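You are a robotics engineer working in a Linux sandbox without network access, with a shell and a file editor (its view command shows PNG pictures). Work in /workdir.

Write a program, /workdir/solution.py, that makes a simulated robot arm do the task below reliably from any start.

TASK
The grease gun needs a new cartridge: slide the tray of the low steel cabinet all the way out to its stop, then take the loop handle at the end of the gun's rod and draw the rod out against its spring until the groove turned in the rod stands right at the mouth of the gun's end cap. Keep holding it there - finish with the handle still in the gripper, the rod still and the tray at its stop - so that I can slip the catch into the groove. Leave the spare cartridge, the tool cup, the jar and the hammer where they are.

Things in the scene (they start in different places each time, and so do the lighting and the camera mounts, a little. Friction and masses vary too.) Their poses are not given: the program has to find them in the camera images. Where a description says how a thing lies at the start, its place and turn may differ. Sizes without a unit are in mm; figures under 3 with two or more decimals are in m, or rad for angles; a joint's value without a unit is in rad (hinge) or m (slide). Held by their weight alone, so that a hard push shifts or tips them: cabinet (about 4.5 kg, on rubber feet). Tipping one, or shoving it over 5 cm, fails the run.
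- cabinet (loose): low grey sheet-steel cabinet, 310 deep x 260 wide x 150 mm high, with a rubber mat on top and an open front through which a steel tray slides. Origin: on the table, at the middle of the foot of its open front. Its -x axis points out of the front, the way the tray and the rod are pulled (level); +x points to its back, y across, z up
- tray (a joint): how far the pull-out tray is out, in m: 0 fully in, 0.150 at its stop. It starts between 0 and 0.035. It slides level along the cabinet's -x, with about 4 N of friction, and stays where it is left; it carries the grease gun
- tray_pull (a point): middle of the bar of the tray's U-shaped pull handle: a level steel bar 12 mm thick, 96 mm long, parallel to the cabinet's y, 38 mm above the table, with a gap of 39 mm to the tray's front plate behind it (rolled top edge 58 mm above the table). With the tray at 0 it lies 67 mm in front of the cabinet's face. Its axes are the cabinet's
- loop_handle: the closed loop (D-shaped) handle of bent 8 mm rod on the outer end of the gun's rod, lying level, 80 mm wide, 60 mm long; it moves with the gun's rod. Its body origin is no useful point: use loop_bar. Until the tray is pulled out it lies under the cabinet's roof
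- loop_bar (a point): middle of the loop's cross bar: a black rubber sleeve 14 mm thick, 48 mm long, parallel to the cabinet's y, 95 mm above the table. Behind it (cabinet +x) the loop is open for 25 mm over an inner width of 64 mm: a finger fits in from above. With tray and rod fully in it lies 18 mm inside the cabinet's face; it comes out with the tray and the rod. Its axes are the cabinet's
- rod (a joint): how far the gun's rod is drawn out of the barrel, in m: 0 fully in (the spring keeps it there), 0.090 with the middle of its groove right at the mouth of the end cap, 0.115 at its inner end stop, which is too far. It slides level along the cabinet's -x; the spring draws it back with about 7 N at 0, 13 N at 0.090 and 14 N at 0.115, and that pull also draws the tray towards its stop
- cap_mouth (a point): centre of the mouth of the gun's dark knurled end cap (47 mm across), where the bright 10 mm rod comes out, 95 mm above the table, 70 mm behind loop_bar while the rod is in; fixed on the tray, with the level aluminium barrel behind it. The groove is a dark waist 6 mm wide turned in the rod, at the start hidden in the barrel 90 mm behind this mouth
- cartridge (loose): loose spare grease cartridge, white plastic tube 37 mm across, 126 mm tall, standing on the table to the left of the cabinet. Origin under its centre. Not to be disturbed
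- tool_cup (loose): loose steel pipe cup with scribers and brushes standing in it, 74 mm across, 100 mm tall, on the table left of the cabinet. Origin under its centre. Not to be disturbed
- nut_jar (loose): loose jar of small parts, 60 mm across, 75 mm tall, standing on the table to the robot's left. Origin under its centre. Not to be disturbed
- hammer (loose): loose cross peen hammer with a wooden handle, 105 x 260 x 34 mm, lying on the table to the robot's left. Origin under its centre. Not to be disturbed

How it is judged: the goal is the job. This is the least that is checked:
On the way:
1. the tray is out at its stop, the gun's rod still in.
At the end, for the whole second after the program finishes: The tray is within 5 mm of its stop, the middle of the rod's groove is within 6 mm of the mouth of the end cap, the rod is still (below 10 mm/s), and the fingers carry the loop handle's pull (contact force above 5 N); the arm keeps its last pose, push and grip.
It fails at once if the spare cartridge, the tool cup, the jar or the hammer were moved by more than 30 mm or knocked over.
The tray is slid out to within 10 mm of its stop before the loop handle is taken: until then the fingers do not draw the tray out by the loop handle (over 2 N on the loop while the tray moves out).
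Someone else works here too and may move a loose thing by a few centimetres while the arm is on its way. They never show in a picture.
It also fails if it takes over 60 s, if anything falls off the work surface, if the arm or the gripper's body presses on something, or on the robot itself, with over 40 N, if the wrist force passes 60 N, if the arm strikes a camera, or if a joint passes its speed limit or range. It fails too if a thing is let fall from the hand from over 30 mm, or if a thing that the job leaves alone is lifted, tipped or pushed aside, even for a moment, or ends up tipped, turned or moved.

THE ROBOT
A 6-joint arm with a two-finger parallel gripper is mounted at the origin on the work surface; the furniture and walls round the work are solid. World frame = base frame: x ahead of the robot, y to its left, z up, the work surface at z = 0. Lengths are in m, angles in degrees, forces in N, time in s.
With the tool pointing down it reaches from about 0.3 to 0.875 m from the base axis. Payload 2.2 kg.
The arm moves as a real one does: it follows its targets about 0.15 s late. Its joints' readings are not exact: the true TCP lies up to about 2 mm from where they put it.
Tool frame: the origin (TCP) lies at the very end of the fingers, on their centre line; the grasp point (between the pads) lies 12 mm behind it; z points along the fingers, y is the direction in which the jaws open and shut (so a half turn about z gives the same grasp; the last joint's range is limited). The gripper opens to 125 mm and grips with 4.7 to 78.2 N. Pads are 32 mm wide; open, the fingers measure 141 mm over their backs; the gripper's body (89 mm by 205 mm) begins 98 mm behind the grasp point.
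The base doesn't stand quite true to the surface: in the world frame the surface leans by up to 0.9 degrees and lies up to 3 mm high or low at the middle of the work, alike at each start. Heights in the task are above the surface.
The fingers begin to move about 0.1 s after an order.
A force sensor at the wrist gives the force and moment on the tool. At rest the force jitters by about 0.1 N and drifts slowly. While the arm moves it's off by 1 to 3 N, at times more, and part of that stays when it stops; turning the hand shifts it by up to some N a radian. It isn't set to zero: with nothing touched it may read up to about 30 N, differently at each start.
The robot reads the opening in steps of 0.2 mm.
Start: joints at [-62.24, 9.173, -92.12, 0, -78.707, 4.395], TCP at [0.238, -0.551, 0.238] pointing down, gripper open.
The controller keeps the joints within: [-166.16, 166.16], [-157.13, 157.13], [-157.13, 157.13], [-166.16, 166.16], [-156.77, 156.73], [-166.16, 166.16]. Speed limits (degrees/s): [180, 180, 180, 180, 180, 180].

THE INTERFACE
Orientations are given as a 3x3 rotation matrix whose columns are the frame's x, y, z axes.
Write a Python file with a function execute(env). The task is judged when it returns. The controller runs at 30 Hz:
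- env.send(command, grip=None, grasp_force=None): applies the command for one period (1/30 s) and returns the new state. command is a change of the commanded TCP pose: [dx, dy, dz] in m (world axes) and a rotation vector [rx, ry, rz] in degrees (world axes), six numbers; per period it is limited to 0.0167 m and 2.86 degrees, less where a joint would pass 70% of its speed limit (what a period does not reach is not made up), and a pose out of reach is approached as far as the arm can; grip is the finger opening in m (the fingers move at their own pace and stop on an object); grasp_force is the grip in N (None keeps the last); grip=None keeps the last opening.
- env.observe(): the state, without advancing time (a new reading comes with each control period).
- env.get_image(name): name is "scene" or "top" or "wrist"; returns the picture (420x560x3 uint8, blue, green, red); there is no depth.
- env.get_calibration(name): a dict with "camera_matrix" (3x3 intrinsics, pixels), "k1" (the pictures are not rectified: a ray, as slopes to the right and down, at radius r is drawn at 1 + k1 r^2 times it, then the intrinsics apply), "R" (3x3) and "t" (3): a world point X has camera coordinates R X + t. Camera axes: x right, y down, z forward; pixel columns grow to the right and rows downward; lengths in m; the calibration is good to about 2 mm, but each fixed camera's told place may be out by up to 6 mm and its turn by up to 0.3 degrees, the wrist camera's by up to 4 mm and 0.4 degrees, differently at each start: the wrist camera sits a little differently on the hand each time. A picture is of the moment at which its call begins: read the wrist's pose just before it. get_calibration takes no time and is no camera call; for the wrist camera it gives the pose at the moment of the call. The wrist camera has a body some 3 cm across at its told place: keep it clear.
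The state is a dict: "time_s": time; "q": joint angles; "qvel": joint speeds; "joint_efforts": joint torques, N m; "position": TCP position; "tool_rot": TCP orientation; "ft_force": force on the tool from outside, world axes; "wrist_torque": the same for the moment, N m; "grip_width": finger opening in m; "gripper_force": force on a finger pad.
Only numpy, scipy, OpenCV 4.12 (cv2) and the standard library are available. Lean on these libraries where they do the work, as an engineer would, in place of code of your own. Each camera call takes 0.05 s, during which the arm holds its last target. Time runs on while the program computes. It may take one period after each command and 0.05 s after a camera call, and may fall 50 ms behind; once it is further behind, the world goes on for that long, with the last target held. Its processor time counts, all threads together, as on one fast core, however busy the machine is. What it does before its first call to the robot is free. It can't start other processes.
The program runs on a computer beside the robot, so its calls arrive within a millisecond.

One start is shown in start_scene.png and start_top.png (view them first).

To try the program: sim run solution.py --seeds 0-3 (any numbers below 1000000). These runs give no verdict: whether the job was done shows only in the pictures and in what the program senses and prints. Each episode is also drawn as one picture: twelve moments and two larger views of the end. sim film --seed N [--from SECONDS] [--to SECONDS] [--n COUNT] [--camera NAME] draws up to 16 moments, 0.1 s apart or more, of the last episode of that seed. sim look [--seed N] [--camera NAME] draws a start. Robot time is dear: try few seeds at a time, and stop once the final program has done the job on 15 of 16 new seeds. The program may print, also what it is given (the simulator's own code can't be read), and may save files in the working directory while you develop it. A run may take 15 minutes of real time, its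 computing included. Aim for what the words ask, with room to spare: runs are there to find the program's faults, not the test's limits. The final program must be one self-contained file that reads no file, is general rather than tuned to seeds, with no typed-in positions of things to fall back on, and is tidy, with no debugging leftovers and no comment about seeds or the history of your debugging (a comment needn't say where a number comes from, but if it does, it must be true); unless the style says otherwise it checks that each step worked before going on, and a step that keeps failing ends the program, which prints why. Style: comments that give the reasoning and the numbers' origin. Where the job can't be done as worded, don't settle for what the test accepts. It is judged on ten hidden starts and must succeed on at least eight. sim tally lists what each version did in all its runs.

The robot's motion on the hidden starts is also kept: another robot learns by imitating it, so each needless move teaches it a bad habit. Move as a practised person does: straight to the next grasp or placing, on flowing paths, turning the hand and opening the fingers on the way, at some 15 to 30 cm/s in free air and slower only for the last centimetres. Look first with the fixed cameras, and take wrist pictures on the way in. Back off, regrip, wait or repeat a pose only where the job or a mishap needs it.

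View /workdir/start_scene.png

View /workdir/start_top.png

```bash
cd /workdir; ls -la; sim --help; sim run --help; sim look --help; sim film --help; python3 -c "import cv2,scipy,numpy;print(cv2.__version__,scipy.__version__,numpy.__version__)"; nproc
```

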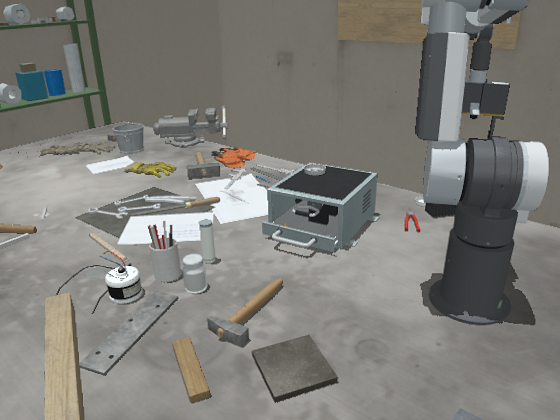

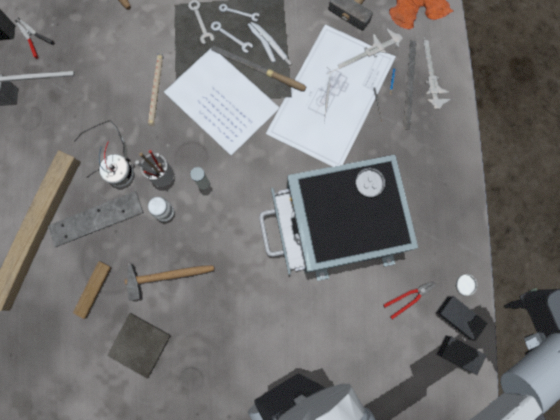

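```text
total 636
drwxr-xr-x  3 agent agent   4096 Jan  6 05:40 .
drwxr-xr-x 23 root  root    4096 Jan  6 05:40 ..
drwxr-xr-x  2 agent agent   4096 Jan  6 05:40 pics
-rw-r--r--  1 agent agent 293292 Jan  1  1970 start_scene.png
-rw-r--r--  1 agent agent 342237 Jan  1  1970 start_top.png
usage: sim [-h] {run,look,film,tally} ...

positional arguments:
  {run,look,film,tally}

options:
  -h, --help            show this help message and exit
usage: sim run [-h] [--seeds SEEDS] [--film] program

positional arguments:
  program

options:
  -h, --help     show this help message and exit
  --seeds SEEDS
  --film
usage: sim look [-h] [--seed SEED] [--camera CAMERA]

options:
  -h, --help       show this help message and exit
  --seed SEED
  --camera CAMERA
usage: sim film [-h] [--seed SEED] [--from START] [--to STOP] [--n N]
                [--camera CAMERA]

options:
  -h, --help       show this help message and exit
  --seed SEED
  --from START
  --to STOP
  --n N
  --camera CAMERA
4.12.0 1.16.1 2.3.5
4
```

```bash
cd /workdir; for s in 0 1 2 3 4 5; do for c in top scene; do sim look --seed $s --camera $c; done; done; sim look --seed 0 --camera wrist; ls pics
```

```text
picture: /workdir/pics/look_1.png
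picture: /workdir/pics/look_2.png
picture: /workdir/pics/look_3.png
picture: /workdir/pics/look_4.png
picture: /workdir/pics/look_5.png
picture: /workdir/pics/look_6.png
picture: /workdir/pics/look_7.png
picture: /workdir/pics/look_8.png
picture: /workdir/pics/look_9.png
picture: /workdir/pics/look_10.png
picture: /workdir/pics/look_11.png
picture: /workdir/pics/look_12.png
picture: /workdir/pics/look_13.png
look_1.png
look_10.png
look_11.png
look_12.png
look_13.png
look_2.png
look_3.png
look_4.png
look_5.png
look_6.png
look_7.png
look_8.png
look_9.png
```

```bash
cd /workdir; python3 -c "
import cv2,numpy as np
I=[cv2.imread(f'pics/look_{i}.png') for i in range(1,14)]
print(I[0].shape)
cv2.imwrite('m1.png',np.vstack([np.hstack(I[0:6:2]),np.hstack(I[6:12:2])]))
cv2.imwrite('m2.png',np.vstack([np.hstack(I[1:6:2]),np.hstack(I[7:12:2])]))
"
```

View /workdir/m1.png

View /workdir/m2.png

View /workdir/pics/look_13.png

```text
(420, 560, 3)
```

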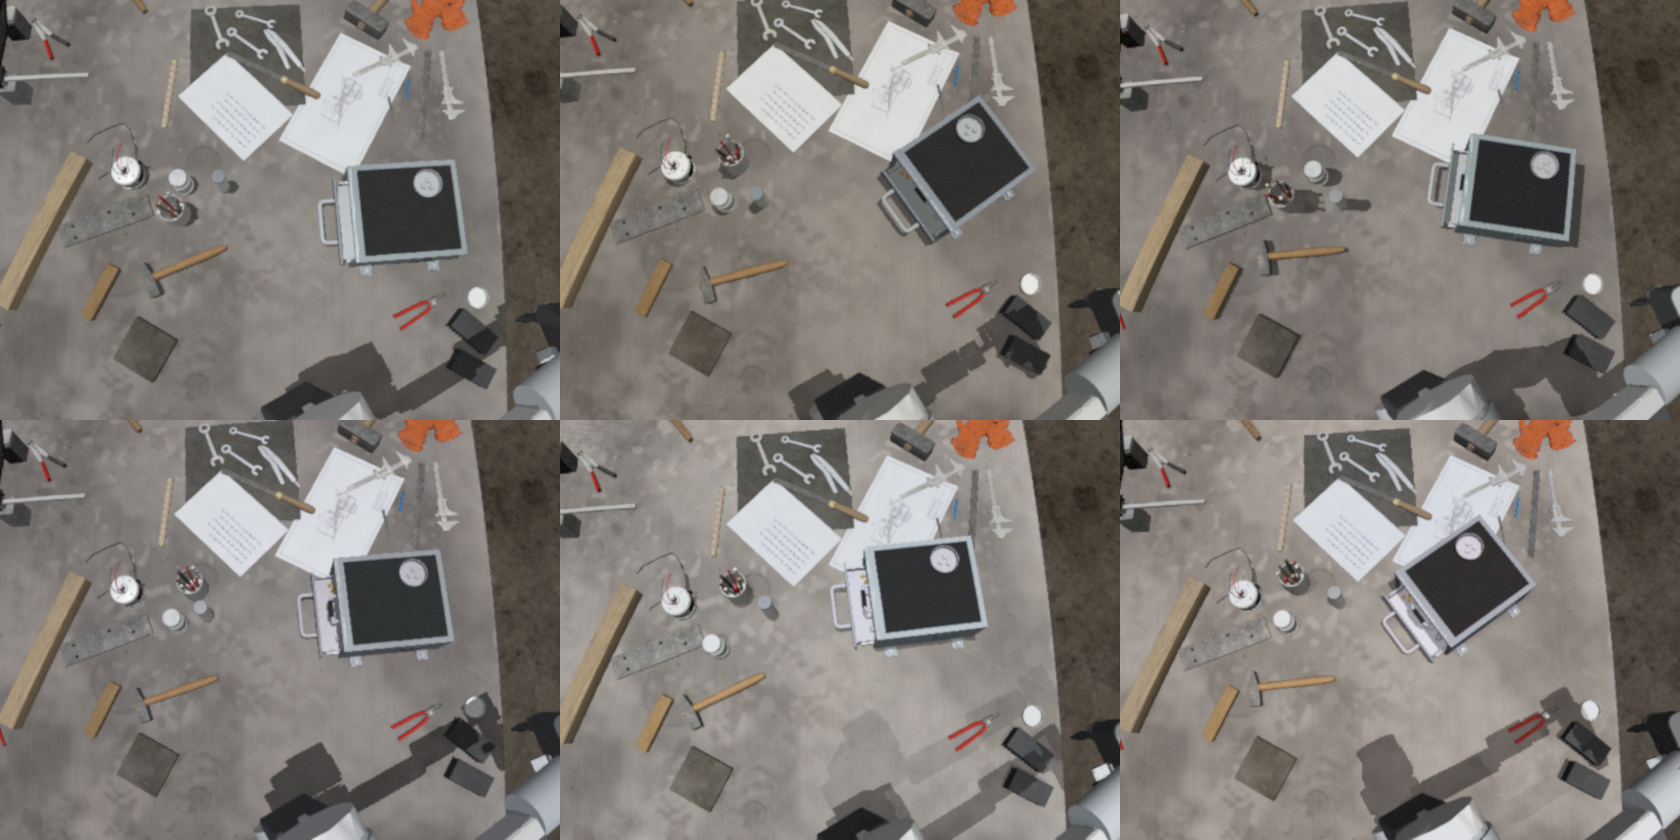

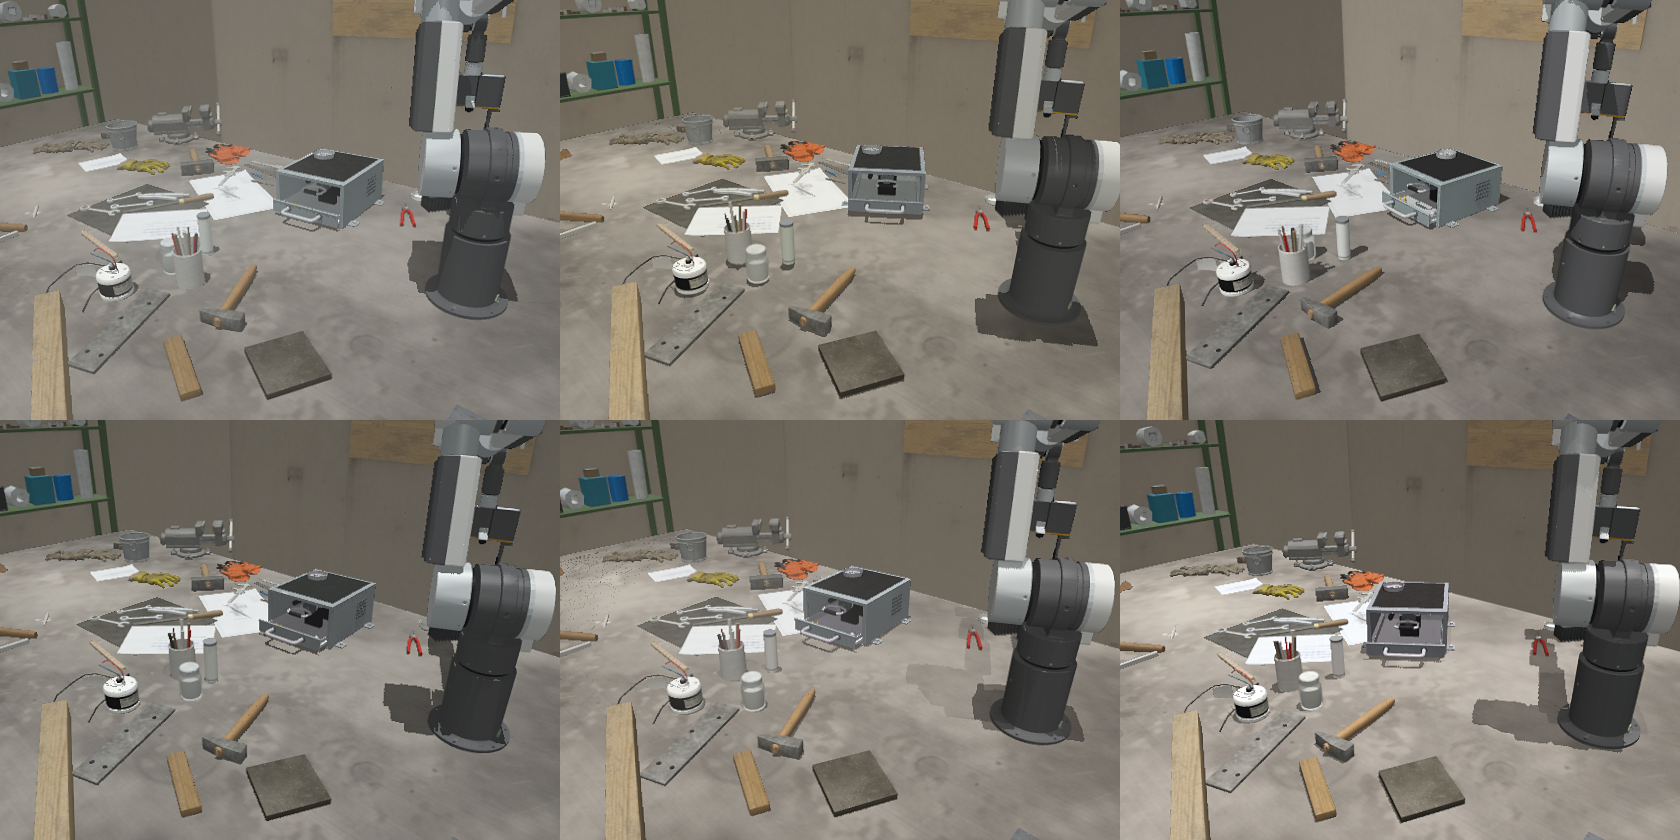

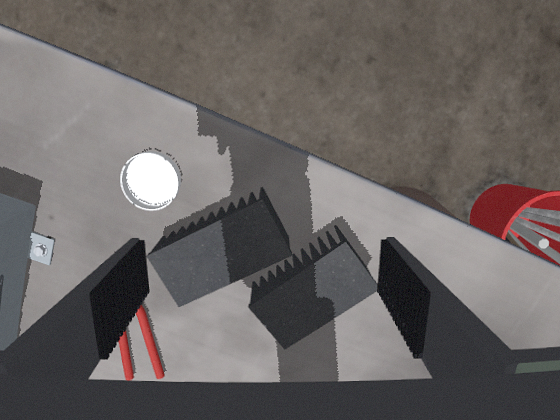

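```bash
cd /workdir; mkdir -p d; cat > p0.py <<'E'
import numpy as np, pickle, cv2
def execute(env):
    np.set_printoptions(precision=4,suppress=True)
    s=env.observe(); print(s)
    D={}
    for n in ['top','scene','wrist']:
        c=env.get_calibration(n); D[n]=(env.get_image(n),c); R=np.array(c['R']);t=np.array(c['t'])
        print(n,c,'C',-R.T@t)
    T=np.array(s['tool_rot']); print(T.T@(-R.T@t-s['position']), T.T@R.T)
    pickle.dump(D,open('d/start0.pk','wb'))
E
sim run p0.py --seeds 0; ls d
```

```text
seed 0: ran (1.45 s)
  peaks (forces smoothed over 0.04 s; joint_speed as a share of its limit): {'wrist_N': 0.12, 'joint_speed': 0.0}
  printed:
    {'time_s': 0.0, 'q': array([-62.246 ,   9.1742, -92.7062,   0.1326, -78.7128,   4.3919]), 'qvel': array([ 0.063 , -0.0073, -0.1859, -0.0378, -0.0682,  0.0013]), 'joint_efforts': array([  0.4506, -44.5465,  30.06  ,  -1.7522,  -0.1438,   0.0077]), 'position': array([ 0.2363, -0.5458,  0.2329]), 'tool_rot': array([[ 0.3961, -0.9182, -0.0028],
           [-0.9181, -0.3961,  0.0102],
           [-0.0105, -0.0015, -0.9999]]), 'ft_force': array([  3.7797,   7.3101, -12.2474]), 'wrist_torque': array([ 0.2286, -0.0131,  0.0637]), 'gripper_force': 0.0, 'grip_width': 0.12509499999999998}
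    top {'camera_matrix': array([[476.8496,   0.    , 282.8102],
           [  0.    , 476.8496, 216.0377],
           [  0.    ,   0.    ,   1.    ]]), 'k1': -0.15189707630071947, 'R': array([[ 0.0026, -0.9999,  0.0154],
           [-0.9849, -0.0052, -0.1728],
           [ 0.1728, -0.0147, -0.9848]]), 't': array([0.0673, 0.5838, 1.2986])} C [0.3503 0.0895 1.3787]
    scene {'camera_matrix': array([[455.6669,   0.    , 283.5615],
           [  0.    , 455.6669, 214.213 ],
           [  0.    ,   0.    ,   1.    ]]), 'k1': -0.07561005347469255, 'R': array([[-0.774 , -0.633 , -0.014 ],
           [-0.2584,  0.3359, -0.9058],
           [ 0.5781, -0.6975, -0.4235]]), 't': array([0.4456, 0.1981, 1.1211])} C [-0.252   0.9975  0.6605]
    wrist {'camera_matrix': array([[407.8492,   0.    , 272.7395],
           [  0.    , 407.8492, 208.6767],
           [  0.    ,   0.    ,   1.    ]]), 'k1': -0.10379427457529736, 'R': array([[-0.9179, -0.3969, -0.0019],
           [-0.3833,  0.8851,  0.264 ],
           [-0.1031,  0.243 , -0.9645]]), 't': array([-0.0061,  0.5416,  0.6013])} C [ 0.264  -0.6279  0.437 ]
    [ 0.0842  0.0068 -0.205 ] [[ 0.0009 -0.9672 -0.2539]
     [ 1.      0.0009 -0.0001]
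     [ 0.0004 -0.2539  0.9672]]
1 run
start0.pk
```

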